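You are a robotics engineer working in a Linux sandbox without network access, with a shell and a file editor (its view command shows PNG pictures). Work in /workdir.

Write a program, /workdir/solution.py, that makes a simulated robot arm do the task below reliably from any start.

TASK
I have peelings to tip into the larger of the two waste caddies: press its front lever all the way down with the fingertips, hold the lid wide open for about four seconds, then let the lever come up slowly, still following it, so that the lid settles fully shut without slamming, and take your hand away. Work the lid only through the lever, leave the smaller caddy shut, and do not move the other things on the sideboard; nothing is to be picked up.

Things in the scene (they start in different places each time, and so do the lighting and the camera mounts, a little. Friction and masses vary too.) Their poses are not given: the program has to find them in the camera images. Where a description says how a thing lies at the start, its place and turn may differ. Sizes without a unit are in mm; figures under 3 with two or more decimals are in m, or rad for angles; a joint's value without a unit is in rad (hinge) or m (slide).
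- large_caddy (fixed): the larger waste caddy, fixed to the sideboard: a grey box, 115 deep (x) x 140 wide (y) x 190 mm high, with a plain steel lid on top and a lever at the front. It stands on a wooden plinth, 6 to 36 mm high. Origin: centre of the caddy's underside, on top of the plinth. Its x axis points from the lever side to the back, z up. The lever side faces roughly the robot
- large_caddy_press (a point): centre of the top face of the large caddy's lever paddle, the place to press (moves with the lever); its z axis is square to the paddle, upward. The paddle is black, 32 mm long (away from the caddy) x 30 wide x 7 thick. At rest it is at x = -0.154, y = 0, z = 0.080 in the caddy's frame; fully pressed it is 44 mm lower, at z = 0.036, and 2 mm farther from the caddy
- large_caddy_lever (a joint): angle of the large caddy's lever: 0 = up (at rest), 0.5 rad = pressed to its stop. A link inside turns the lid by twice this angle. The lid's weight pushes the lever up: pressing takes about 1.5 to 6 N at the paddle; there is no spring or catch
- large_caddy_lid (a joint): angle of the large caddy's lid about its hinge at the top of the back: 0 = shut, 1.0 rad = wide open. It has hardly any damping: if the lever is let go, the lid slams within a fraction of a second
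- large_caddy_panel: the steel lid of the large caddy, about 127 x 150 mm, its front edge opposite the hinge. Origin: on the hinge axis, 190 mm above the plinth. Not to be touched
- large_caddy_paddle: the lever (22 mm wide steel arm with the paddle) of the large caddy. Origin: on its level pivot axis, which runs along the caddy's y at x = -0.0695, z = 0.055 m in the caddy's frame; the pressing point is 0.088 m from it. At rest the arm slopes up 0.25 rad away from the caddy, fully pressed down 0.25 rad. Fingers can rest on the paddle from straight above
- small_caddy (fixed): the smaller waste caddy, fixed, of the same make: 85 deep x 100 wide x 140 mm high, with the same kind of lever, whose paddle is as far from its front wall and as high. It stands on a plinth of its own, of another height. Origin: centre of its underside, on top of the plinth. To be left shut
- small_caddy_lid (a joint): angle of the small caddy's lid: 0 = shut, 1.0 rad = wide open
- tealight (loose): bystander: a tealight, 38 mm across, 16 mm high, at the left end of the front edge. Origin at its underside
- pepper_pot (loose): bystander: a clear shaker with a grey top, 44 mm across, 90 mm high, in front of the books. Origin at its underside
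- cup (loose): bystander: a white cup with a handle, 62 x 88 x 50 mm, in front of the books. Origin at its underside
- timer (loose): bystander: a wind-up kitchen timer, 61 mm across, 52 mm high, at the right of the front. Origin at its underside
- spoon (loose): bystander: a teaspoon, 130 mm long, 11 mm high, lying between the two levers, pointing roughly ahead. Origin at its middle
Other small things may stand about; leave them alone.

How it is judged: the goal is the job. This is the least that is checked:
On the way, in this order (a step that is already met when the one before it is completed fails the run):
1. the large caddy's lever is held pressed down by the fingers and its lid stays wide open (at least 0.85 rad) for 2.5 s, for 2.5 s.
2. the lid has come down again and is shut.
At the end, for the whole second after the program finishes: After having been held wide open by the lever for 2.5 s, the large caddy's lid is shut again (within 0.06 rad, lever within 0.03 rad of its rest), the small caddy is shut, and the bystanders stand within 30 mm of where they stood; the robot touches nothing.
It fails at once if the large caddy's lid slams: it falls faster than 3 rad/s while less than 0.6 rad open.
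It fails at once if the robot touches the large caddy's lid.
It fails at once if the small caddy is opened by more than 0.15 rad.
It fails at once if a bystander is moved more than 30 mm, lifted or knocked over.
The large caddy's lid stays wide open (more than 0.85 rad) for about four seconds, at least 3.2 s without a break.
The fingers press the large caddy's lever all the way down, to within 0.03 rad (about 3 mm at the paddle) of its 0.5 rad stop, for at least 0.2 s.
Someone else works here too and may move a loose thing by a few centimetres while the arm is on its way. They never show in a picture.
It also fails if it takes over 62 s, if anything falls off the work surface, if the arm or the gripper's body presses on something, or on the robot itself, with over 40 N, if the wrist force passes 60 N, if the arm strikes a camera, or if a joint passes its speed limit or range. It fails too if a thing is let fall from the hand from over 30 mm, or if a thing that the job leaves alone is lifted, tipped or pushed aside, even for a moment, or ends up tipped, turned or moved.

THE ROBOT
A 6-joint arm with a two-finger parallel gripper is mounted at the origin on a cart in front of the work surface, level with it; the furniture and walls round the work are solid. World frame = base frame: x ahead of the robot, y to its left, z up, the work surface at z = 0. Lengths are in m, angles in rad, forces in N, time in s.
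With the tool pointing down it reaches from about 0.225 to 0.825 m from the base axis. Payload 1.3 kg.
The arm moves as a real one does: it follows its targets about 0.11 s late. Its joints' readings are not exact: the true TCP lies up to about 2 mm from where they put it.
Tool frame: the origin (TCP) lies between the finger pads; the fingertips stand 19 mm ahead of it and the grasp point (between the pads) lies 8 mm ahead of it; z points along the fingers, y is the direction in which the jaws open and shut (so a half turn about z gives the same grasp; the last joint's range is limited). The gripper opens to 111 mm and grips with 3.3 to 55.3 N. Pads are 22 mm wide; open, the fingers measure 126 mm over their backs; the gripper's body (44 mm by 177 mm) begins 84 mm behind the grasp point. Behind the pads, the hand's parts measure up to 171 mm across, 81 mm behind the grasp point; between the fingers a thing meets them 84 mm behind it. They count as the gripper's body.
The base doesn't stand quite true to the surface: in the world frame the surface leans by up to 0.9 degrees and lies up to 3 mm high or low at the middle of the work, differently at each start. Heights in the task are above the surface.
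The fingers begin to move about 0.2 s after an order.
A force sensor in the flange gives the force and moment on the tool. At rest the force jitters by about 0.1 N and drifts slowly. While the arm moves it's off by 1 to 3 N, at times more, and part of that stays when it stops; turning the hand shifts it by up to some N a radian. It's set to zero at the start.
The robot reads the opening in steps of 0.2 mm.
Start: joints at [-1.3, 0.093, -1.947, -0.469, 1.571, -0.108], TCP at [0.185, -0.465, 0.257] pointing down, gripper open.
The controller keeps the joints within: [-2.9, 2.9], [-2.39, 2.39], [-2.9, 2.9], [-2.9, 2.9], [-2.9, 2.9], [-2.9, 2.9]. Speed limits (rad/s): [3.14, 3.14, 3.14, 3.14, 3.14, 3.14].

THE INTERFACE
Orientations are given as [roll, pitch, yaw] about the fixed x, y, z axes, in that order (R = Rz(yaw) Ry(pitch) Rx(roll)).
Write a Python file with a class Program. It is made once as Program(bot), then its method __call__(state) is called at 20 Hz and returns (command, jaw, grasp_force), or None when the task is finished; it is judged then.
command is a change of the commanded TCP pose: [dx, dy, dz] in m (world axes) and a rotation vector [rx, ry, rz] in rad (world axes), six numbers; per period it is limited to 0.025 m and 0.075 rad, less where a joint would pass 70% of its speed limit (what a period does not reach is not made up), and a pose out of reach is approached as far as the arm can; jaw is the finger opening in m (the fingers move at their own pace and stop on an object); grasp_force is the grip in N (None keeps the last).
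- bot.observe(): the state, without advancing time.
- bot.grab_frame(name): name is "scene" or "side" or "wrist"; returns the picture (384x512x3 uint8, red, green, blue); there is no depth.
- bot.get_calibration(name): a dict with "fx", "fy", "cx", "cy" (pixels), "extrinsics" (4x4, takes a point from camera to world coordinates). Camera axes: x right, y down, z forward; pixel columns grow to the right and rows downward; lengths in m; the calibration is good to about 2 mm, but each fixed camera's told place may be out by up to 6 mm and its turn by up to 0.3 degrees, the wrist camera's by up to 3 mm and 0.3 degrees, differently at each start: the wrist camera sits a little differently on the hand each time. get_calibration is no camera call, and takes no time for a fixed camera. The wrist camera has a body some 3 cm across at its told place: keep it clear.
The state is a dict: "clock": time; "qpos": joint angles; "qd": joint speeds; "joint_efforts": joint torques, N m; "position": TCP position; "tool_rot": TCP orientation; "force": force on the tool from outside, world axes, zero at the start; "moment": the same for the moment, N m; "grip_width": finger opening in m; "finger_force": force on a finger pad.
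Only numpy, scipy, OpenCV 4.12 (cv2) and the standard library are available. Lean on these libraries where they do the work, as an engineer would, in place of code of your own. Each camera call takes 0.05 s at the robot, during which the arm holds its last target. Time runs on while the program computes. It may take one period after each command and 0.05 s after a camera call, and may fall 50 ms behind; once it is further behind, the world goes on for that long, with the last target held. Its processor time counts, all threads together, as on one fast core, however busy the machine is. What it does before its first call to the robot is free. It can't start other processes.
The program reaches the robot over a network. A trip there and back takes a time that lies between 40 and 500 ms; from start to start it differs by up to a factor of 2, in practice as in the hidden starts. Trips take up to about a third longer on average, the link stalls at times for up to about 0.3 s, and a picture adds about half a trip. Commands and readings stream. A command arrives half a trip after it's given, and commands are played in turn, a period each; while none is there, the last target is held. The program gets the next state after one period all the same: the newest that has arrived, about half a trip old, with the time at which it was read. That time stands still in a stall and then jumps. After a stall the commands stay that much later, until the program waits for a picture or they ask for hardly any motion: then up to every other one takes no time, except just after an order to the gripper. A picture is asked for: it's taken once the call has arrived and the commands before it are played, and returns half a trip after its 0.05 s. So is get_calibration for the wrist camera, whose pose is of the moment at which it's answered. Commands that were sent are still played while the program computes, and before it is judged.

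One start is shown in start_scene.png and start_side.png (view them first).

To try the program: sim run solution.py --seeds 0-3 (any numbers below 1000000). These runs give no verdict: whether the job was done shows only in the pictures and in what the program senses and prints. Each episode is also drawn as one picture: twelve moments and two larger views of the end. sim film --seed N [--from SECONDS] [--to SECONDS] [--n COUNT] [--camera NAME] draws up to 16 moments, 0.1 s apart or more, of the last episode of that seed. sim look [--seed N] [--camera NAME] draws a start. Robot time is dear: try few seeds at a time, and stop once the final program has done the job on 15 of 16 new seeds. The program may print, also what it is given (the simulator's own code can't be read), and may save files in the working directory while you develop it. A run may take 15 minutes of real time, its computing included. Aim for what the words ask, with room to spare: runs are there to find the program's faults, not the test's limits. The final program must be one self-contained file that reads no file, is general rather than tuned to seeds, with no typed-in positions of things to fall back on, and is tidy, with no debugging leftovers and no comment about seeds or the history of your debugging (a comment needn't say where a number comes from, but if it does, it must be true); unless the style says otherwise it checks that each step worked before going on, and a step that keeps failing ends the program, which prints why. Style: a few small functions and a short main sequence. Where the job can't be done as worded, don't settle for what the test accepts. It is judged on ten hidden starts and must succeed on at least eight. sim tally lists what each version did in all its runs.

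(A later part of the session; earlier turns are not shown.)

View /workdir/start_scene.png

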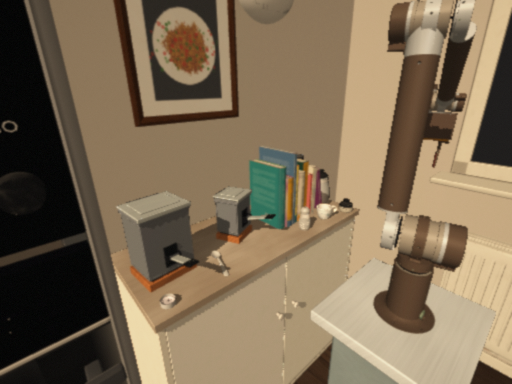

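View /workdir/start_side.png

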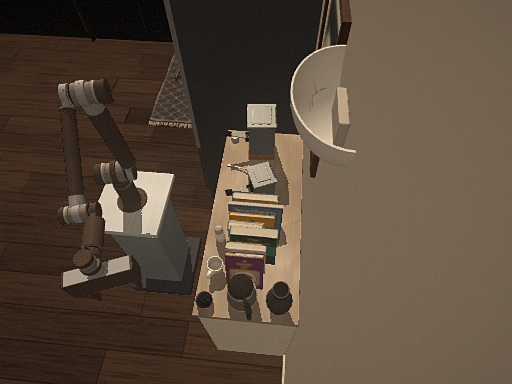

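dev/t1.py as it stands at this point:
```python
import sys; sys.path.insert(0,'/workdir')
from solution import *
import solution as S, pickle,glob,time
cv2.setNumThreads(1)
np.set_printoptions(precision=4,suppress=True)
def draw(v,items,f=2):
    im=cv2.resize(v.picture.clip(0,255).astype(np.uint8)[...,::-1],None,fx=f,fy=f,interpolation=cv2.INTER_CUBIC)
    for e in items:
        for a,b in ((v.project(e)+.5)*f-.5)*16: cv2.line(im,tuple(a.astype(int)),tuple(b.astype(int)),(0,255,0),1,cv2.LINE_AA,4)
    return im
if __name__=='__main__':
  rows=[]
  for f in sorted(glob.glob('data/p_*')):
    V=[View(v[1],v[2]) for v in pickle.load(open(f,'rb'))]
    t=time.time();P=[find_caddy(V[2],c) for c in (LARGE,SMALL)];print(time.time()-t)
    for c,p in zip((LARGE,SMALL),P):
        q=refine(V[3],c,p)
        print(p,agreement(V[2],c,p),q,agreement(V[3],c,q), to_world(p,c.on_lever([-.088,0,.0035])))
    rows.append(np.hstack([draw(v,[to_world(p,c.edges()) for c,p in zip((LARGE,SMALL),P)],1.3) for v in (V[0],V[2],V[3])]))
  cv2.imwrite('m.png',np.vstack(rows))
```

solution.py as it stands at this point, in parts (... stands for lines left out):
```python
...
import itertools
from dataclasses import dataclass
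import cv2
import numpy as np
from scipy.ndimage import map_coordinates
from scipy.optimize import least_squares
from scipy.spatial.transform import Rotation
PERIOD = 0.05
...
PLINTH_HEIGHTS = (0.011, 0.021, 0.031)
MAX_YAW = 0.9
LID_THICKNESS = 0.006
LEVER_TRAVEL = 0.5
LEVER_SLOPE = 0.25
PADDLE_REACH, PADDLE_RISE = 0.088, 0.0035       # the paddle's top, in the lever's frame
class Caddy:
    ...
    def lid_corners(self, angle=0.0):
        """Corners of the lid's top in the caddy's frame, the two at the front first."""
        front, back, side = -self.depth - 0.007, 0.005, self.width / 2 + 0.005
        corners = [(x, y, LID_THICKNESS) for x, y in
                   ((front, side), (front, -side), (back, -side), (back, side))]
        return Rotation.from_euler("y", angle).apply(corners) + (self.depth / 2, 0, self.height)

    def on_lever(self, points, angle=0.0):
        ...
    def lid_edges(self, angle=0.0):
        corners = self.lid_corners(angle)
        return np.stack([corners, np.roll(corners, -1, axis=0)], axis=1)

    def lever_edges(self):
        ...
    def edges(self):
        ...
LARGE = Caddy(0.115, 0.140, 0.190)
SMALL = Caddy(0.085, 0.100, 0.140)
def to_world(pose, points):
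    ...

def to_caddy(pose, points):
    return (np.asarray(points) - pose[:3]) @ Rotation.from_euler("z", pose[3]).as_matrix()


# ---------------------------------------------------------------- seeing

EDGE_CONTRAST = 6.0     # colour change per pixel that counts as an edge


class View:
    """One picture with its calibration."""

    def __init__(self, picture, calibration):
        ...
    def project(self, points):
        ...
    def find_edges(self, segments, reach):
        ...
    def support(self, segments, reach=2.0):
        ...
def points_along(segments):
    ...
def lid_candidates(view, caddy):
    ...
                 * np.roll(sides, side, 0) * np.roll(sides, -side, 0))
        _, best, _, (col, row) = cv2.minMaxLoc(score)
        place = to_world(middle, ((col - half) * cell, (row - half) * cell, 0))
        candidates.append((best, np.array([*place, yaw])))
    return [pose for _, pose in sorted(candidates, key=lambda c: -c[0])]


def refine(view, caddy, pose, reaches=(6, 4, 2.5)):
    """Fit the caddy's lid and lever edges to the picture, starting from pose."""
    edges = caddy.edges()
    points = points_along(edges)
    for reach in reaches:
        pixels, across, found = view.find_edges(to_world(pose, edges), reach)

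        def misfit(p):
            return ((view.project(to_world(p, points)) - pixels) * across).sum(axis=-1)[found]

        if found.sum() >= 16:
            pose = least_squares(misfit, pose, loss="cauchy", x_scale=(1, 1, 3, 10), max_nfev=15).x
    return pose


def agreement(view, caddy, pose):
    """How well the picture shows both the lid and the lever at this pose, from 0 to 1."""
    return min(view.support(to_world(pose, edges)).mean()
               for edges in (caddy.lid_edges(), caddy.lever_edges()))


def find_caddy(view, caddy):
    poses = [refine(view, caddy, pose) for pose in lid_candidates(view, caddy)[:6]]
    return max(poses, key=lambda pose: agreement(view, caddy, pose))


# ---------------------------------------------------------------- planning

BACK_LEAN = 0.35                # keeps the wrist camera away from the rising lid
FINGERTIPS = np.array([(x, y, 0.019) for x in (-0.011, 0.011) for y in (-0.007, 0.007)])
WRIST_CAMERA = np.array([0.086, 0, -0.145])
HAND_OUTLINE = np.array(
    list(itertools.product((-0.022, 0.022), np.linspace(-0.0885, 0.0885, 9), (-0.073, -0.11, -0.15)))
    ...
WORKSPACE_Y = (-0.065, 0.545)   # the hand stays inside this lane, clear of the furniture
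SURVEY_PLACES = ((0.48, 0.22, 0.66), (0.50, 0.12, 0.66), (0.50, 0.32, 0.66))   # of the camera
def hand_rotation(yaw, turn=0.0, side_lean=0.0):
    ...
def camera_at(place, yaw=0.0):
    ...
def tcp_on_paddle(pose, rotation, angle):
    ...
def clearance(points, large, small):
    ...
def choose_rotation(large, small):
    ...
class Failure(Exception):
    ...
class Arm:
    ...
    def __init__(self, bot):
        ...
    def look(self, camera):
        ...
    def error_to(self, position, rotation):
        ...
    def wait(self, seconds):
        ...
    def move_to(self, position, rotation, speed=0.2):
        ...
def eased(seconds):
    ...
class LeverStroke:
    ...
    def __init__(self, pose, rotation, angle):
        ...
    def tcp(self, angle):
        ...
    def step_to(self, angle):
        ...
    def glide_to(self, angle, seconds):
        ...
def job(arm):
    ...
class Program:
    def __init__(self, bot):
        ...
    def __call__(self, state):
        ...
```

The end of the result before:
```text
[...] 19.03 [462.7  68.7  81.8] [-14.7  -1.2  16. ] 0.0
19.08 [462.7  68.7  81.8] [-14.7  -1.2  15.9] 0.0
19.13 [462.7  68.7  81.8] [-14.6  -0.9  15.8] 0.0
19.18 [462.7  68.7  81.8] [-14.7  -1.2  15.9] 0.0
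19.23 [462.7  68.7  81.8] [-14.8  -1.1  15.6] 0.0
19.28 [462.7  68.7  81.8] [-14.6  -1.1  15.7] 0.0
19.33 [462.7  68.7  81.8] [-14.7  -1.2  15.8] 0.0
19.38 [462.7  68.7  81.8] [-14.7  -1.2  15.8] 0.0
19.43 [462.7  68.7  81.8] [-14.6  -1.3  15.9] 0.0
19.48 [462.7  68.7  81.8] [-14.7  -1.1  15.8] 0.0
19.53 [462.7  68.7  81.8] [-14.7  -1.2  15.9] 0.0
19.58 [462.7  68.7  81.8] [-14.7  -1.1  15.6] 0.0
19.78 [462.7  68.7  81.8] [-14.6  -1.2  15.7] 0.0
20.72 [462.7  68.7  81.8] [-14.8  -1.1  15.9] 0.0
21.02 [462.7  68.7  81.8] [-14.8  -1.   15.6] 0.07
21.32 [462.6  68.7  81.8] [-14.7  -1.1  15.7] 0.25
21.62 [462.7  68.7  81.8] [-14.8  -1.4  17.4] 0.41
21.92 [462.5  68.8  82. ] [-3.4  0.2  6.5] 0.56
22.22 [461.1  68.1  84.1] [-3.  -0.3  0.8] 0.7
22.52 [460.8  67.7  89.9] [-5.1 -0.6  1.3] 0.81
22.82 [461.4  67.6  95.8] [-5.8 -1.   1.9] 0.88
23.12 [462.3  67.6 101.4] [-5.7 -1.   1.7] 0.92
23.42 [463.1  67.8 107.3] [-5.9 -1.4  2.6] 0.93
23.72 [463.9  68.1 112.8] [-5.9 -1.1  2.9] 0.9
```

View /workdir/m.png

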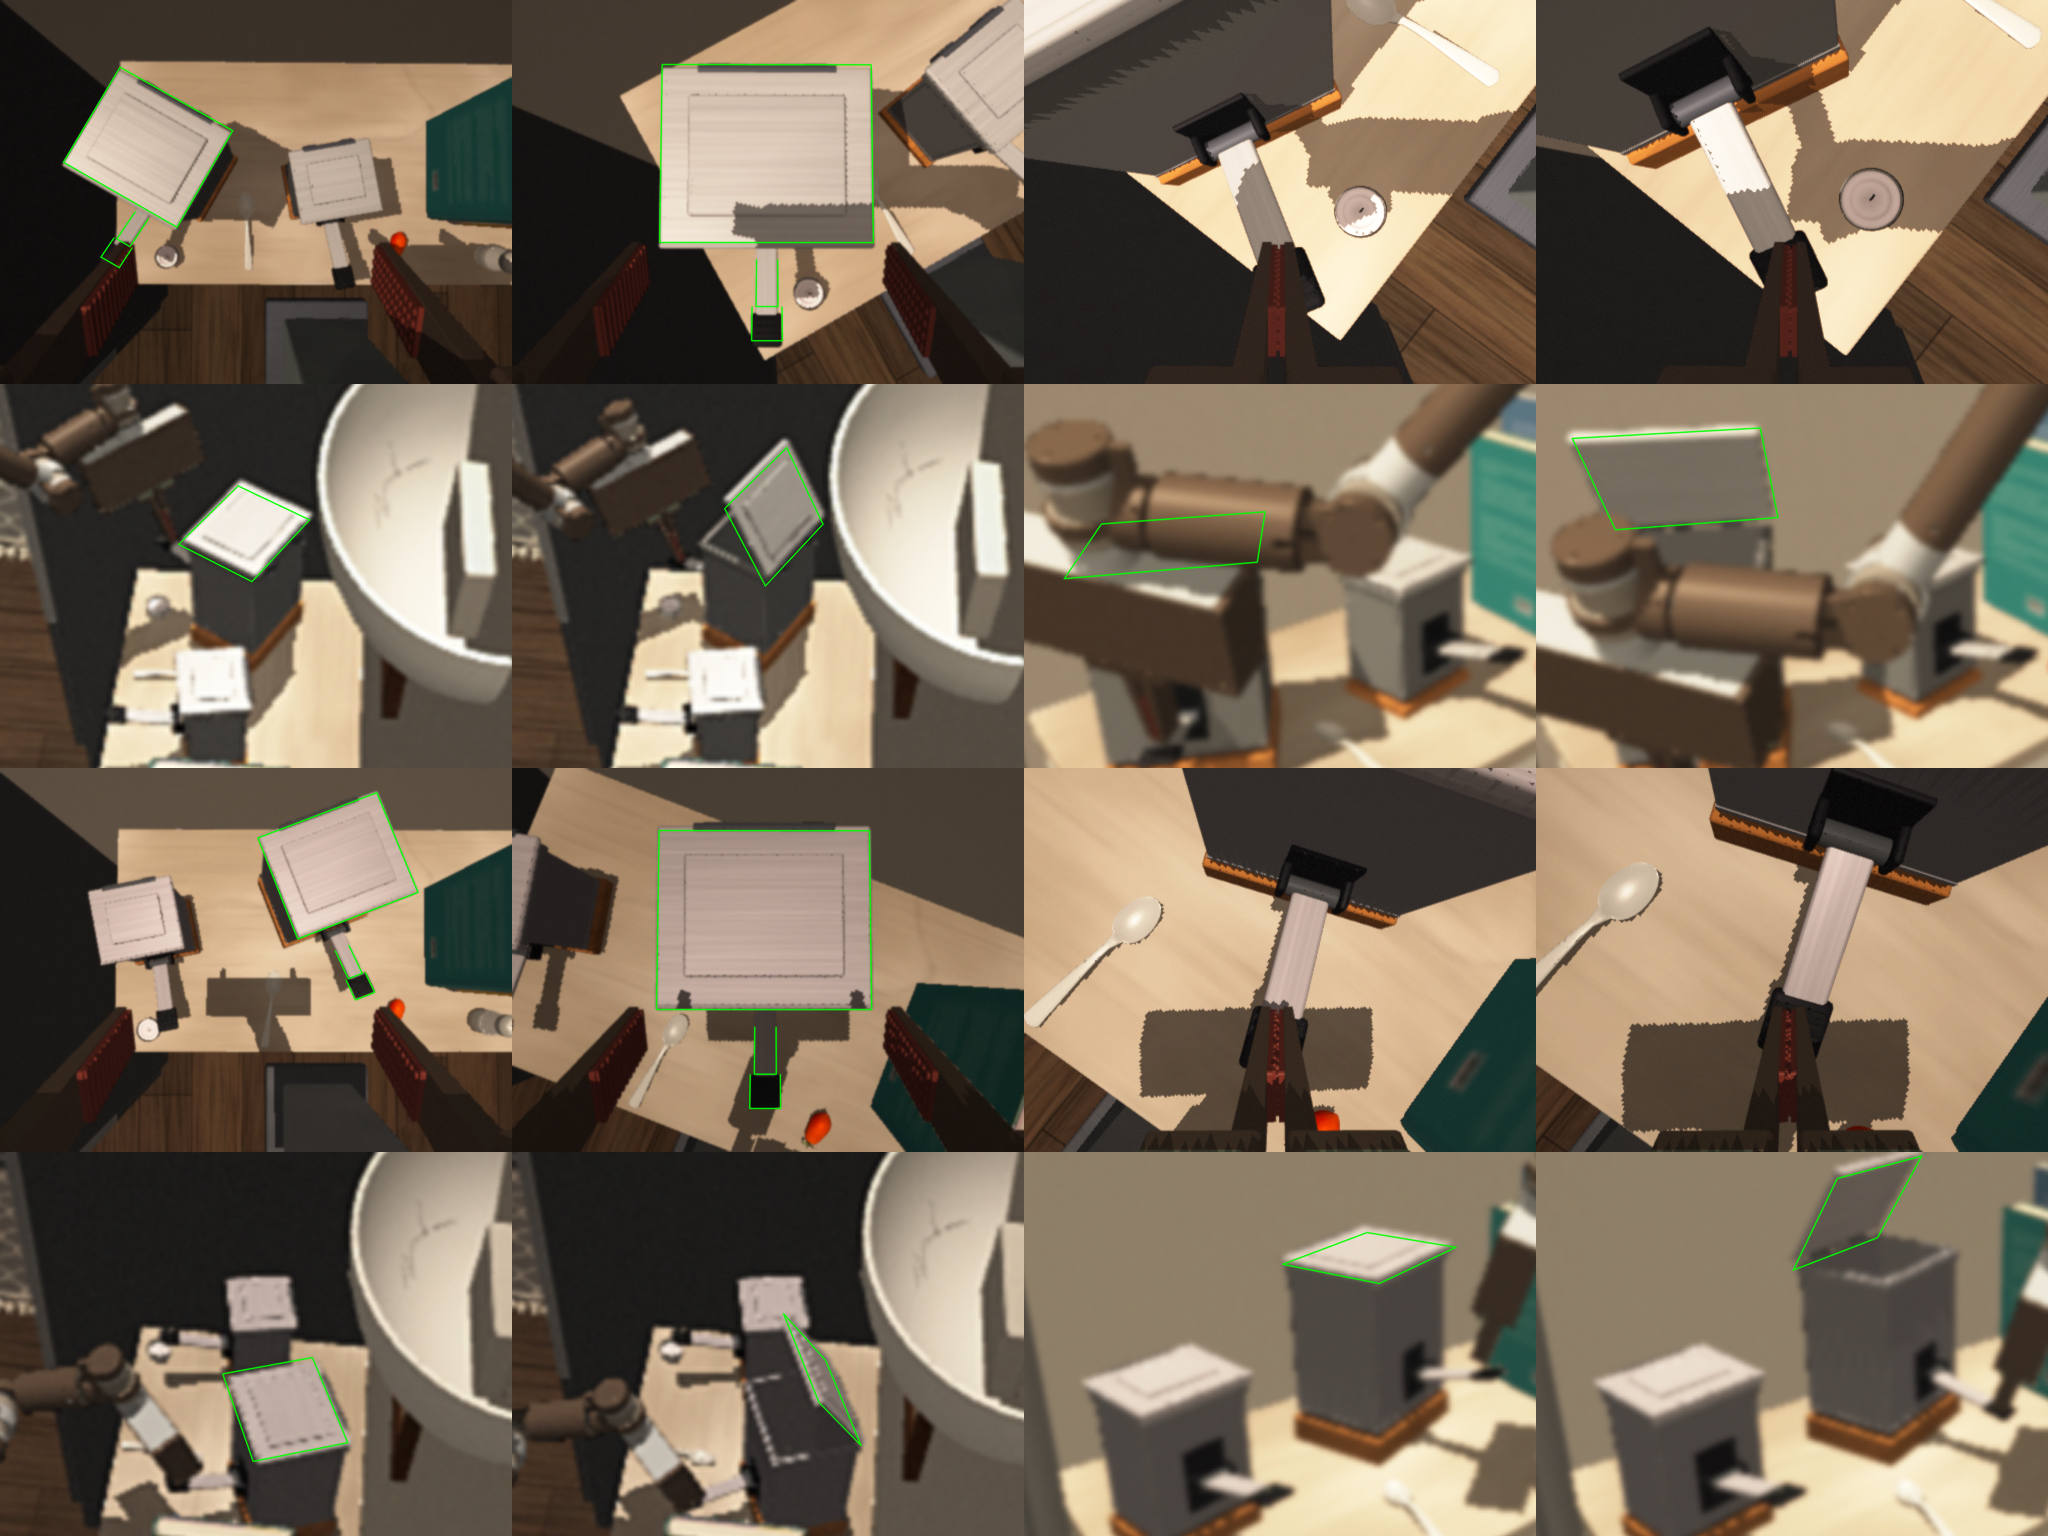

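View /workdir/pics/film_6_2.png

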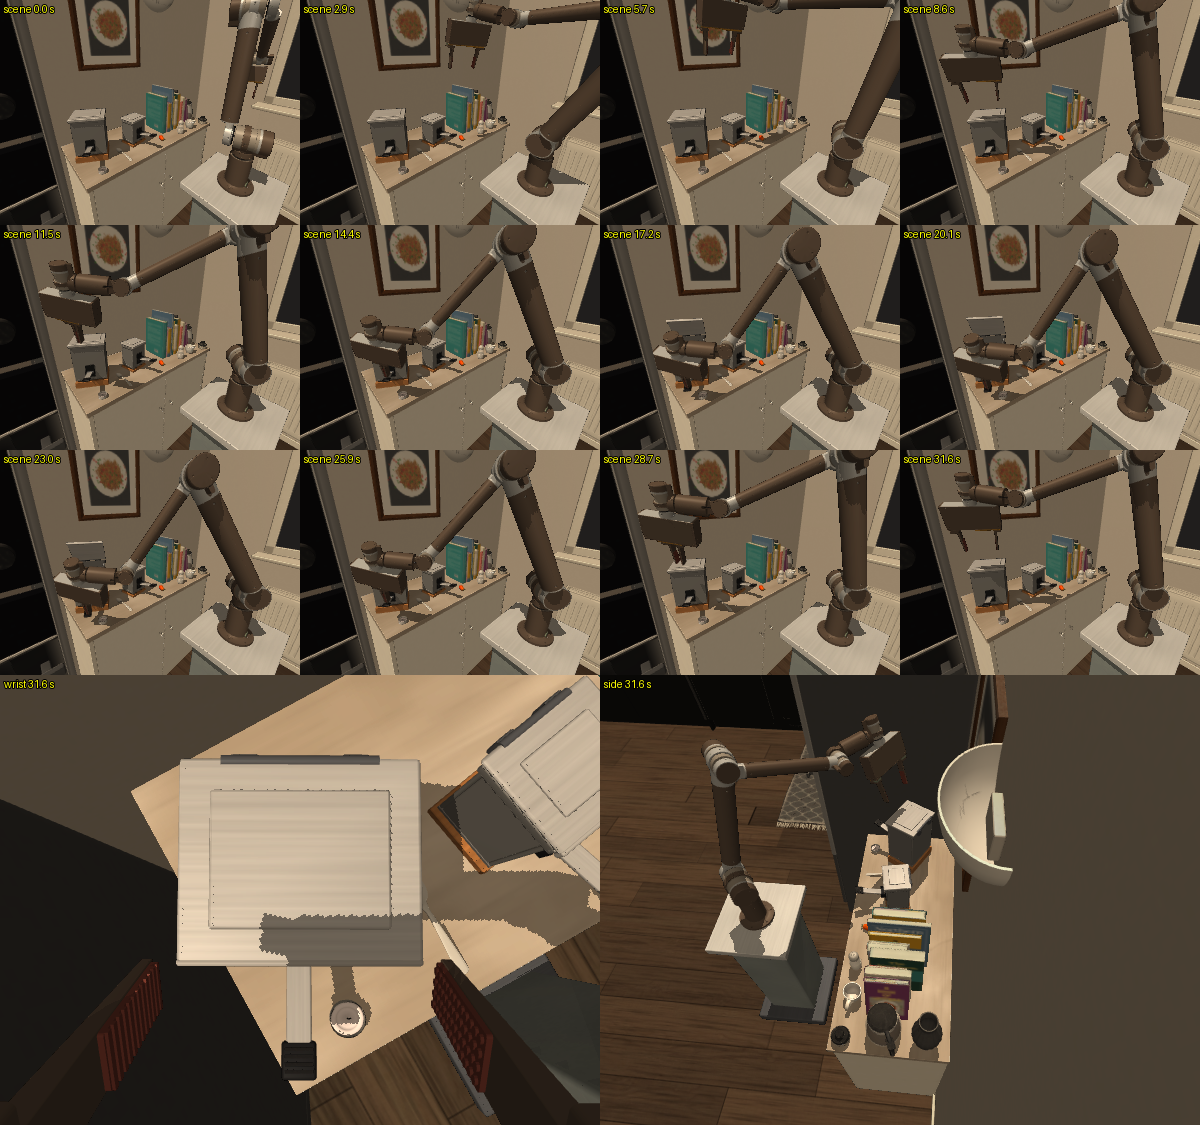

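```bash
cd /workdir; cat > dev/dims.py <<'E'
import sys; sys.path.insert(0,'/workdir'); sys.path.insert(0,'/workdir/dev')
from t1 import *
ims=[]
for f in sorted(glob.glob('data/r_*')):
    V,L=pickle.load(open(f,'rb'))
    ims.append(cv2.resize(V[1][1][40:360,130:380,::-1],None,fx=4,fy=4,interpolation=cv2.INTER_NEAREST))
    print(V[1][2]['extrinsics'])
    for st,r in L:
        if r is not None and 22.3<st['clock']<23.9 and f.endswith('606.pkl'): print(round(st['clock'],2),(st['position']*1000).round(1),st['force'].round(1),round(r[0][2]*1000,2))
cv2.imwrite('m.png',np.hstack(ims))
E
python3 dev/dims.py
```

View /workdir/m.png

```text
[[ 0.3625 -0.9308  0.0461  0.573 ]
 [-0.932  -0.3622  0.0162  0.1074]
 [ 0.0016 -0.0488 -0.9988  0.4883]
 [ 0.      0.      0.      1.    ]]
[[-0.492  -0.8696  0.0417  0.5159]
 [-0.8706  0.4914 -0.0251  0.3621]
 [ 0.0013 -0.0487 -0.9988  0.4944]
 [ 0.      0.      0.      1.    ]]
22.35 [412.1 419.8  90.2] [-6.2 -5.4 15.3] 0.52
22.4 [412.1 419.8  90.3] [-5.9 -5.2 15.5] 0.55
22.45 [412.1 419.8  90.3] [-4.7 -4.2 14.2] 0.57
22.5 [412.  419.7  90.3] [-3.8 -3.6 12.8] 0.59
22.55 [412.  419.6  90.4] [-2.5 -2.6 11.5] 0.61
22.6 [412.  419.5  90.4] [-1.7 -1.7 10.3] 0.63
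22.65 [411.9 419.5  90.4] [-0.7 -0.5  9.1] 0.65
22.7 [411.9 419.4  90.5] [0.5 0.7 8. ] 0.67
22.75 [411.9 419.3  90.5] [1.3 1.5 6.7] 0.69
22.8 [411.8 419.   90.5] [1.7 2.1 5.7] 0.71
22.85 [411.7 418.9  90.6] [2.4 3.  4.3] 0.73
22.9 [411.1 418.6  90.5] [1.7 2.1 3.8] 0.75
22.95 [410.2 418.2  90.4] [1.5 1.6 2.3] 0.76
23.0 [409.  418.2  90.1] [0.2 0.1 1.8] 0.78
23.05 [408.4 418.3  90.4] [-0.2  1.2  0.8] 0.79
23.1 [408.2 418.4  91.7] [-0.5  1.   1.1] 0.8
23.15 [407.9 418.8  93.4] [-1.  -0.4  1.8] 0.82
23.2 [407.6 419.4  95.2] [-0.3 -0.6  1.4] 0.83
23.25 [407.5 420.3  97. ] [-0.7 -0.6  1.5] 0.84
23.3 [407.5 420.8  98.5] [-1.5 -0.4  1.9] 0.85
23.35 [407.7 421.   99.8] [-1.8 -0.1  1.7] 0.86
23.4 [408.1 421.2 101. ] [-2.1  0.7  1.4] 0.87
23.45 [408.7 421.2 102.4] [-2.   0.4  1.8] 0.87
23.5 [409.5 421.2 103.8] [-2.3  0.6  2.3] 0.88
23.55 [410.2 420.9 105.1] [-1.7  0.7  2. ] 0.89
23.6 [410.8 420.6 106.3] [-1.5  0.5  2.8] 0.89
23.65 [411.4 420.3 107.4] [-1.8  1.1  3.2] 0.89
23.7 [411.9 420.  108.5] [-2.4  1.5  3.3] 0.89
23.75 [412.3 419.8 109.5] [-1.6  1.5  2.6] 0.9
23.8 [412.4 419.6 110.3] [-1.7  1.3  2.5] 0.9
23.85 [412.5 419.5 111.2] [-1.7  1.2  2.5] 0.89
```

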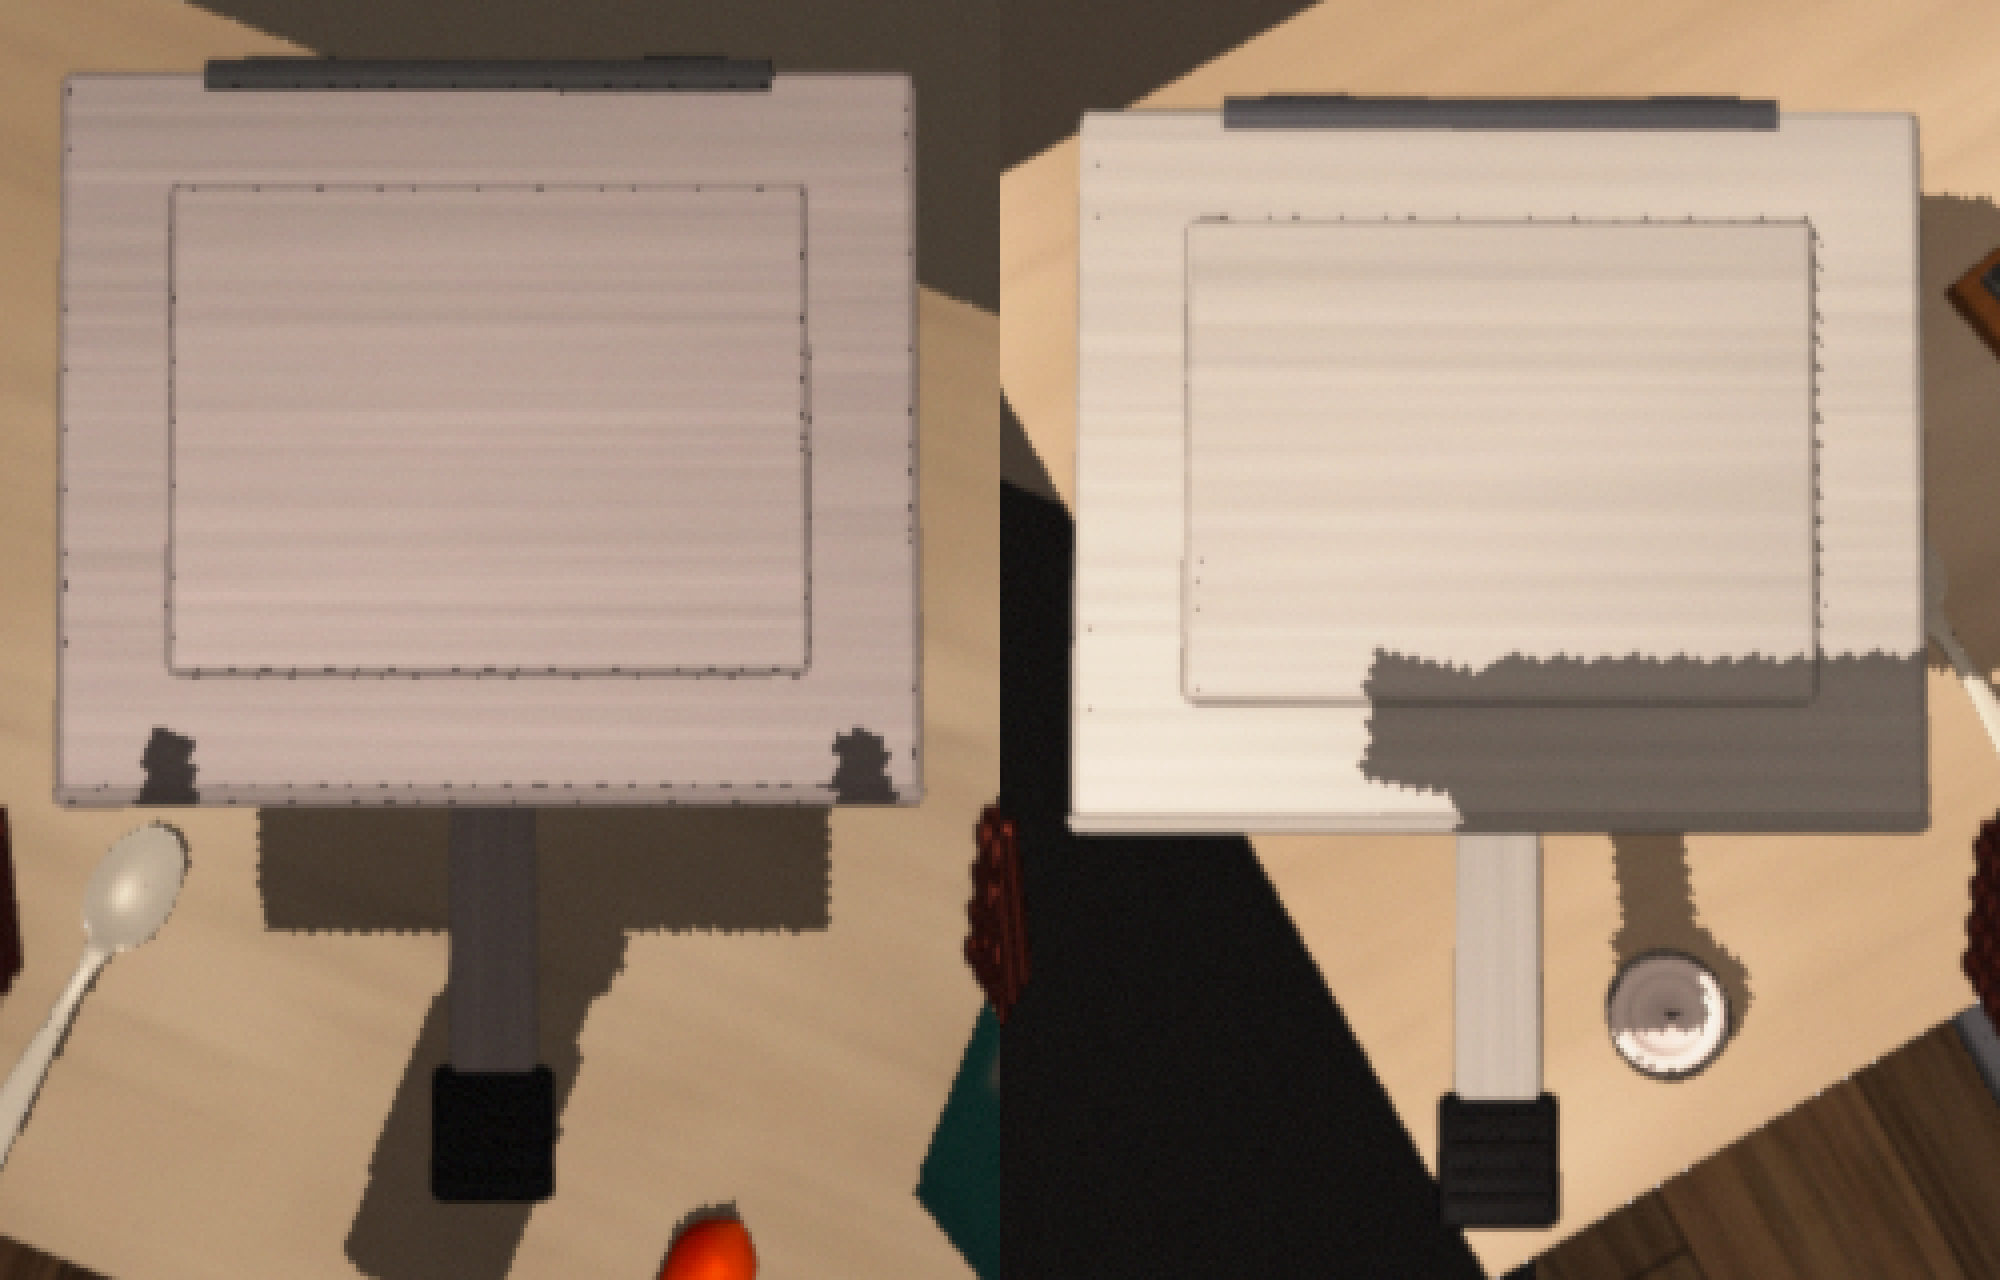

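```bash
cd /workdir; cat > dev/dims2.py <<'E'
import sys; sys.path.insert(0,'/workdir'); sys.path.insert(0,'/workdir/dev')
from t1 import *
S.EDGE_CONTRAST=4
def lid(d,c=LARGE):
    f,b,z=d; s=c.width/2+.005; z=z+c.height; k=s*.68
    return np.array([[(f,s,z),(f,-s,z)],[(f,s,z),(b,s,z)],[(f,-s,z),(b,-s,z)],[(b,s,z),(b,k,z)],[(b,-s,z),(b,-k,z)]])
for f in sorted(glob.glob('data/r_*'))+sorted(glob.glob('data/p_*')):
    V=pickle.load(open(f,'rb'))
    V=V[0][:2] if 'r_' in f else V[2:]
    W=[View(v[1],v[2]) for v in V]
    p0=find_caddy(W[0],LARGE); res=[]
    for dx in (-.005,-.002,0,.002):
        x=np.r_[to_world(p0,(dx,0,0)),p0[3],-.066,.061,.004]
        E=lambda x: to_world(x[:4],np.concatenate([lid(x[4:]),LARGE.lever_edges()]))
        for reach in (5,4,3,2,2):
            obs=[w.find_edges(E(x),reach) for w in W]
            r=least_squares(lambda x:np.concatenate([((w.project(points_along(E(x)))-o[0])*o[1]).sum(-1)[o[2]] for w,o in zip(W,obs)]),x,loss='cauchy',f_scale=.5,x_scale='jac');x=r.x
        res.append(((abs(r.fun)<.7).sum(),x))
    print(*max(res,key=lambda r:r[0]))
E
python3 dev/dims2.py
```

```text
206 [ 0.6121  0.1251  0.0232  0.3699 -0.0648  0.0633  0.0055]
232 [ 0.5521  0.343   0.0231 -0.5165 -0.0644  0.0615  0.007 ]
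233 [ 0.5506  0.344   0.0303 -0.5076 -0.0658  0.0611  0.0009]
222 [ 0.6294  0.0775  0.0044 -0.0677 -0.0628  0.0666  0.0009]
220 [ 0.6123  0.1234  0.0263  0.3566 -0.065   0.0632 -0.0034]
```

```bash
cd /workdir; python3 - <<'E'
s=open('solution.py').read()
s=s.replace('''        front, back, side = -self.depth - 0.007, 0.005, self.width / 2 + 0.005
        corners = [(x, y, LID_THICKNESS) for x, y in
                   ((front, side), (front, -side), (back, -side), (back, side))]
        return Rotation.from_euler("y", angle).apply(corners) + (self.depth / 2, 0, self.height)
''','''        front, side = -self.depth - 0.012, self.width / 2 + 0.005
        corners = [(x, y, LID_THICKNESS) for x, y in ((front, side), (front, -side), (0, -side), (0, side))]
        hinge = (self.depth / 2 + 0.005, 0, self.height)
        return Rotation.from_euler("y", angle).apply(corners) + hinge
''')
s=s.replace('''        corners = self.lid_corners(angle)
        return np.stack([corners, np.roll(corners, -1, axis=0)], axis=1)
''','''        """The front, the sides, and the two ends of the back that the hinge leaves free."""
        a, b, c, d = self.lid_corners(angle)
        return np.array([(a, b), (b, c), (a, d), (c, c + (d - c) / 6), (d, d + (c - d) / 6)])
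''')
s=s.replace("EDGE_CONTRAST = 6.0","EDGE_CONTRAST = 4.0")
s=s.replace('''def find_caddy(view, caddy):
    poses = [refine(view, caddy, pose) for pose in lid_candidates(view, caddy)[:6]]
    return max(poses, key=lambda pose: agreement(view, caddy, pose))
''','''def best_fit(view, caddy, guesses):
    poses = [refine(view, caddy, guess) for guess in guesses]
    return max(poses, key=lambda pose: view.support(to_world(pose, caddy.edges()), 1.0).mean())


def find_caddy(view, caddy):
    return best_fit(view, caddy, lid_candidates(view, caddy)[:8])


def remeasure(view, caddy, pose):
    shifts = itertools.product((-0.004, 0, 0.004), (-0.004, 0, 0.004), (-0.005, 0.005), (0,))
    return best_fit(view, caddy, [pose + shift for shift in shifts])
''').replace("reaches=(6, 4, 2.5)","reaches=(5, 3, 2)").replace('loss="cauchy", x_scale','loss="cauchy", f_scale=0.7, x_scale')
open('solution.py','w').write(s)
E
cat > dev/t2.py <<'E'
import sys; sys.path.insert(0,'/workdir'); sys.path.insert(0,'/workdir/dev')
from t1 import *
rows=[]
for f in sorted(glob.glob('data/r_*')):
    V,L=pickle.load(open(f,'rb'))
    W=[View(v[1],v[2]) for v in V]
    t=time.time();p=find_caddy(W[0],LARGE);s=find_caddy(W[0],SMALL);q=remeasure(W[1],LARGE,p);q2=remeasure(W[-1],LARGE,p)
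    print(p,s,q,q2,agreement(W[0],LARGE,p),agreement(W[1],LARGE,q),time.time()-t)
    for i,a in ((3,0),(6,0),(3,1),(6,1),(4,0),(7,0),(4,1),(7,1)): print(V[i][0],i,a,W[i].support(to_world(q,LARGE.lid_edges(a)),3)[:3])
    rows.append(np.hstack([draw(W[0],[to_world(p,LARGE.edges()),to_world(s,SMALL.edges())],1.3),draw(W[1],[to_world(q,LARGE.edges())],1.3),draw(W[2],[to_world(q,LARGE.edges()[5:])],1.3)]))
cv2.imwrite('m.png',np.vstack(rows))
E
python3 dev/t2.py
```

View /workdir/m.png

```text
[0.6118 0.1252 0.0232 0.3754] [0.5549 0.3757 0.0168 0.1933] [0.612  0.126  0.0252 0.3751] [0.6121 0.126  0.0248 0.3761] 0.9875 0.65625 4.278611898422241
side 3 0 [1. 1. 1.]
side 6 0 [1.     0.875  0.4375]
side 3 1 [0.9375 0.8125 1.    ]
side 6 1 [1. 1. 1.]
scene 4 0 [1. 1. 1.]
scene 7 0 [0.9375 0.9375 1.    ]
scene 4 1 [0.     0.0625 0.0625]
scene 7 1 [1. 1. 1.]
[ 0.5521  0.3437  0.0224 -0.5145] [0.5173 0.1187 0.0112 0.1901] [ 0.5519  0.3431  0.0228 -0.5173] [ 0.5459  0.3467  0.0246 -0.5159] 0.7291666666666666 0.7708333333333334 4.632774114608765
side 3 0 [1. 1. 1.]
side 6 0 [1.    1.    0.375]
side 3 1 [0.5625 0.625  0.375 ]
side 6 1 [1. 1. 1.]
scene 4 0 [0.625 0.    1.   ]
scene 7 0 [0.9375 1.     0.25  ]
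scene 4 1 [0.125 0.25  0.25 ]
scene 7 1 [1. 1. 1.]
```

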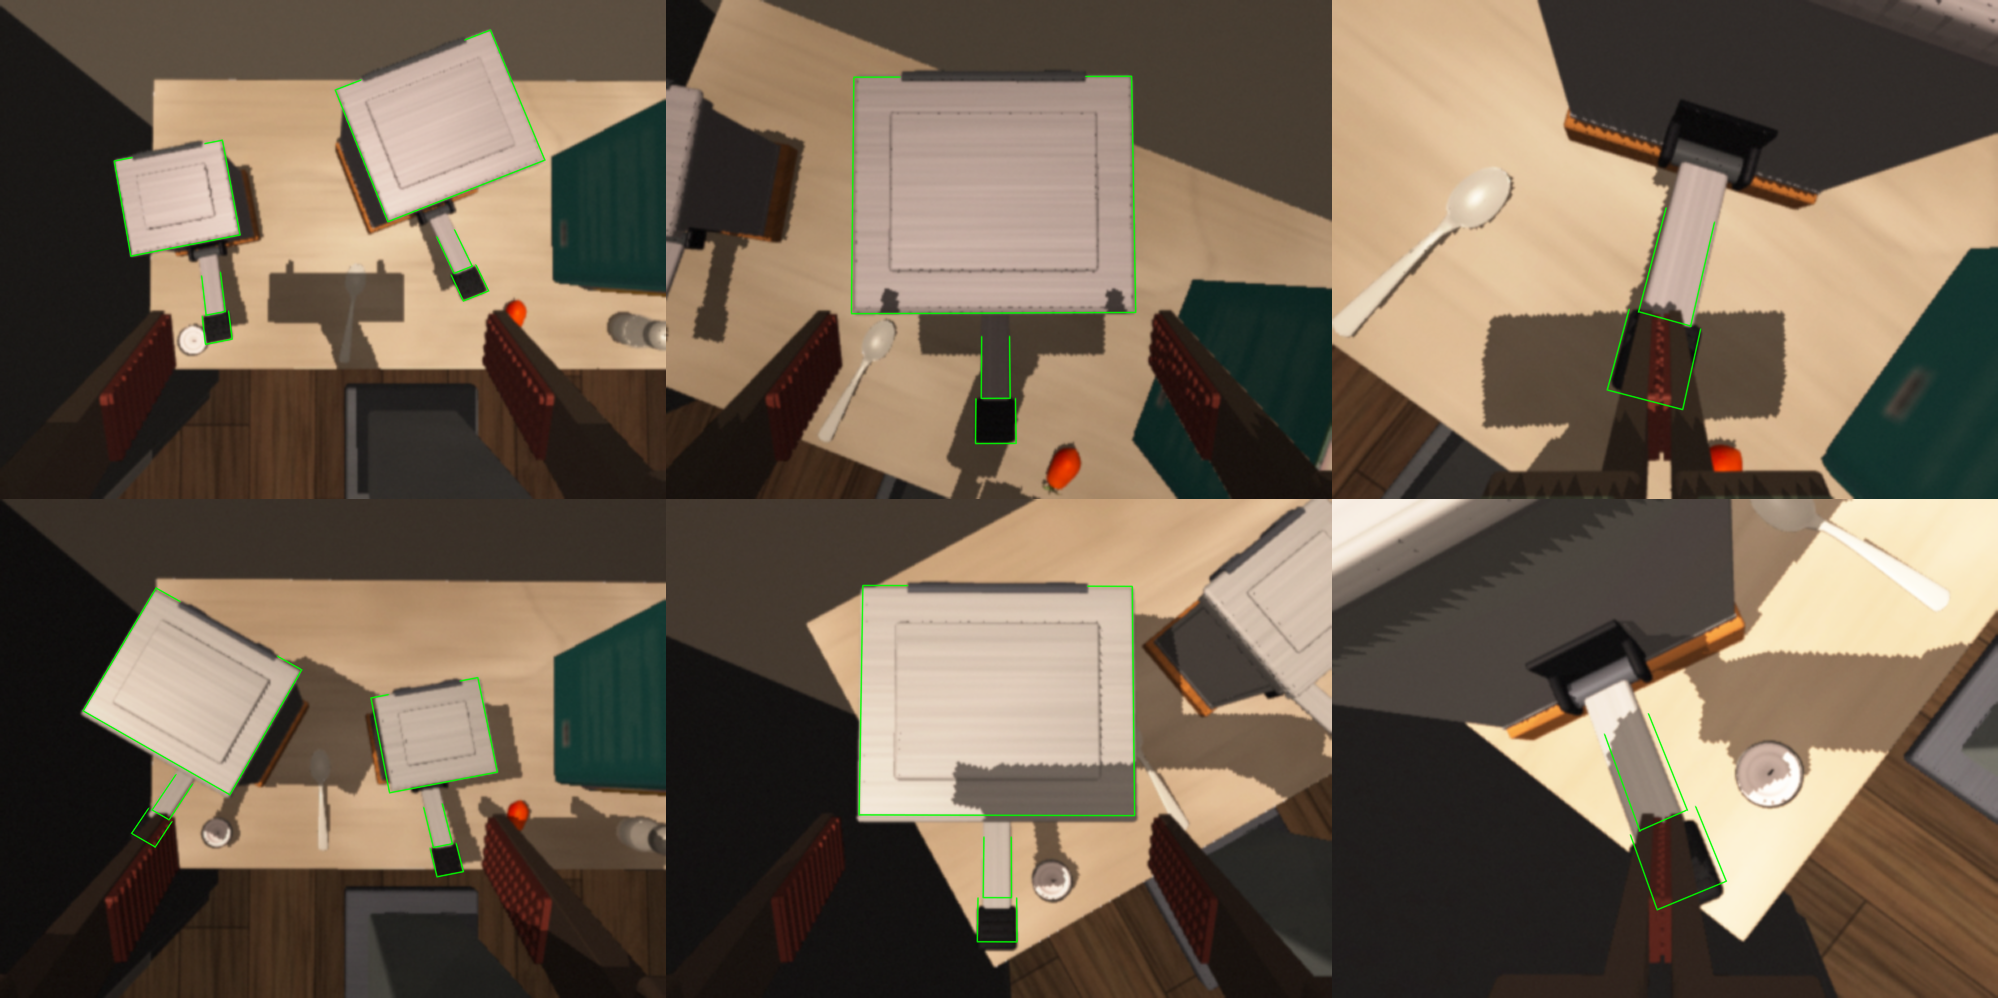

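```bash
cd /workdir; cat > dev/t3.py <<'E'
import sys; sys.path.insert(0,'/workdir'); sys.path.insert(0,'/workdir/dev')
from t1 import *
V,L=pickle.load(open(sorted(glob.glob('data/r_*'))[1],'rb'))
W=[View(v[1],v[2]) for v in V]
for i in (1,-1): print(V[i][2]['extrinsics'][:3],V[i][3]['position'],V[i][3]['tool_rot'])
q=np.array([0.5459,0.3467,0.0246,-0.5159])
print(refine(W[1],LARGE,q))
cv2.imwrite('m.png',np.hstack([draw(W[i],[to_world(q,LARGE.edges())],1.9) for i in (0,1,-1)])[:,:2900])
E
python3 dev/t3.py
```

View /workdir/m.png

```text
[[-0.492  -0.8696  0.0417  0.5159]
 [-0.8706  0.4914 -0.0251  0.3621]
 [ 0.0013 -0.0487 -0.9988  0.4944]] [0.4904 0.3776 0.3281] [ 3.1412 -0.3488 -0.5144]
[[-0.4913 -0.8699  0.0431  0.5159]
 [-0.871   0.4907 -0.0243  0.3629]
 [-0.     -0.0495 -0.9988  0.4954]] [0.4906 0.3785 0.3291] [-3.1404 -0.3496 -0.5141]
[ 0.5458  0.3466  0.0247 -0.5151]
```

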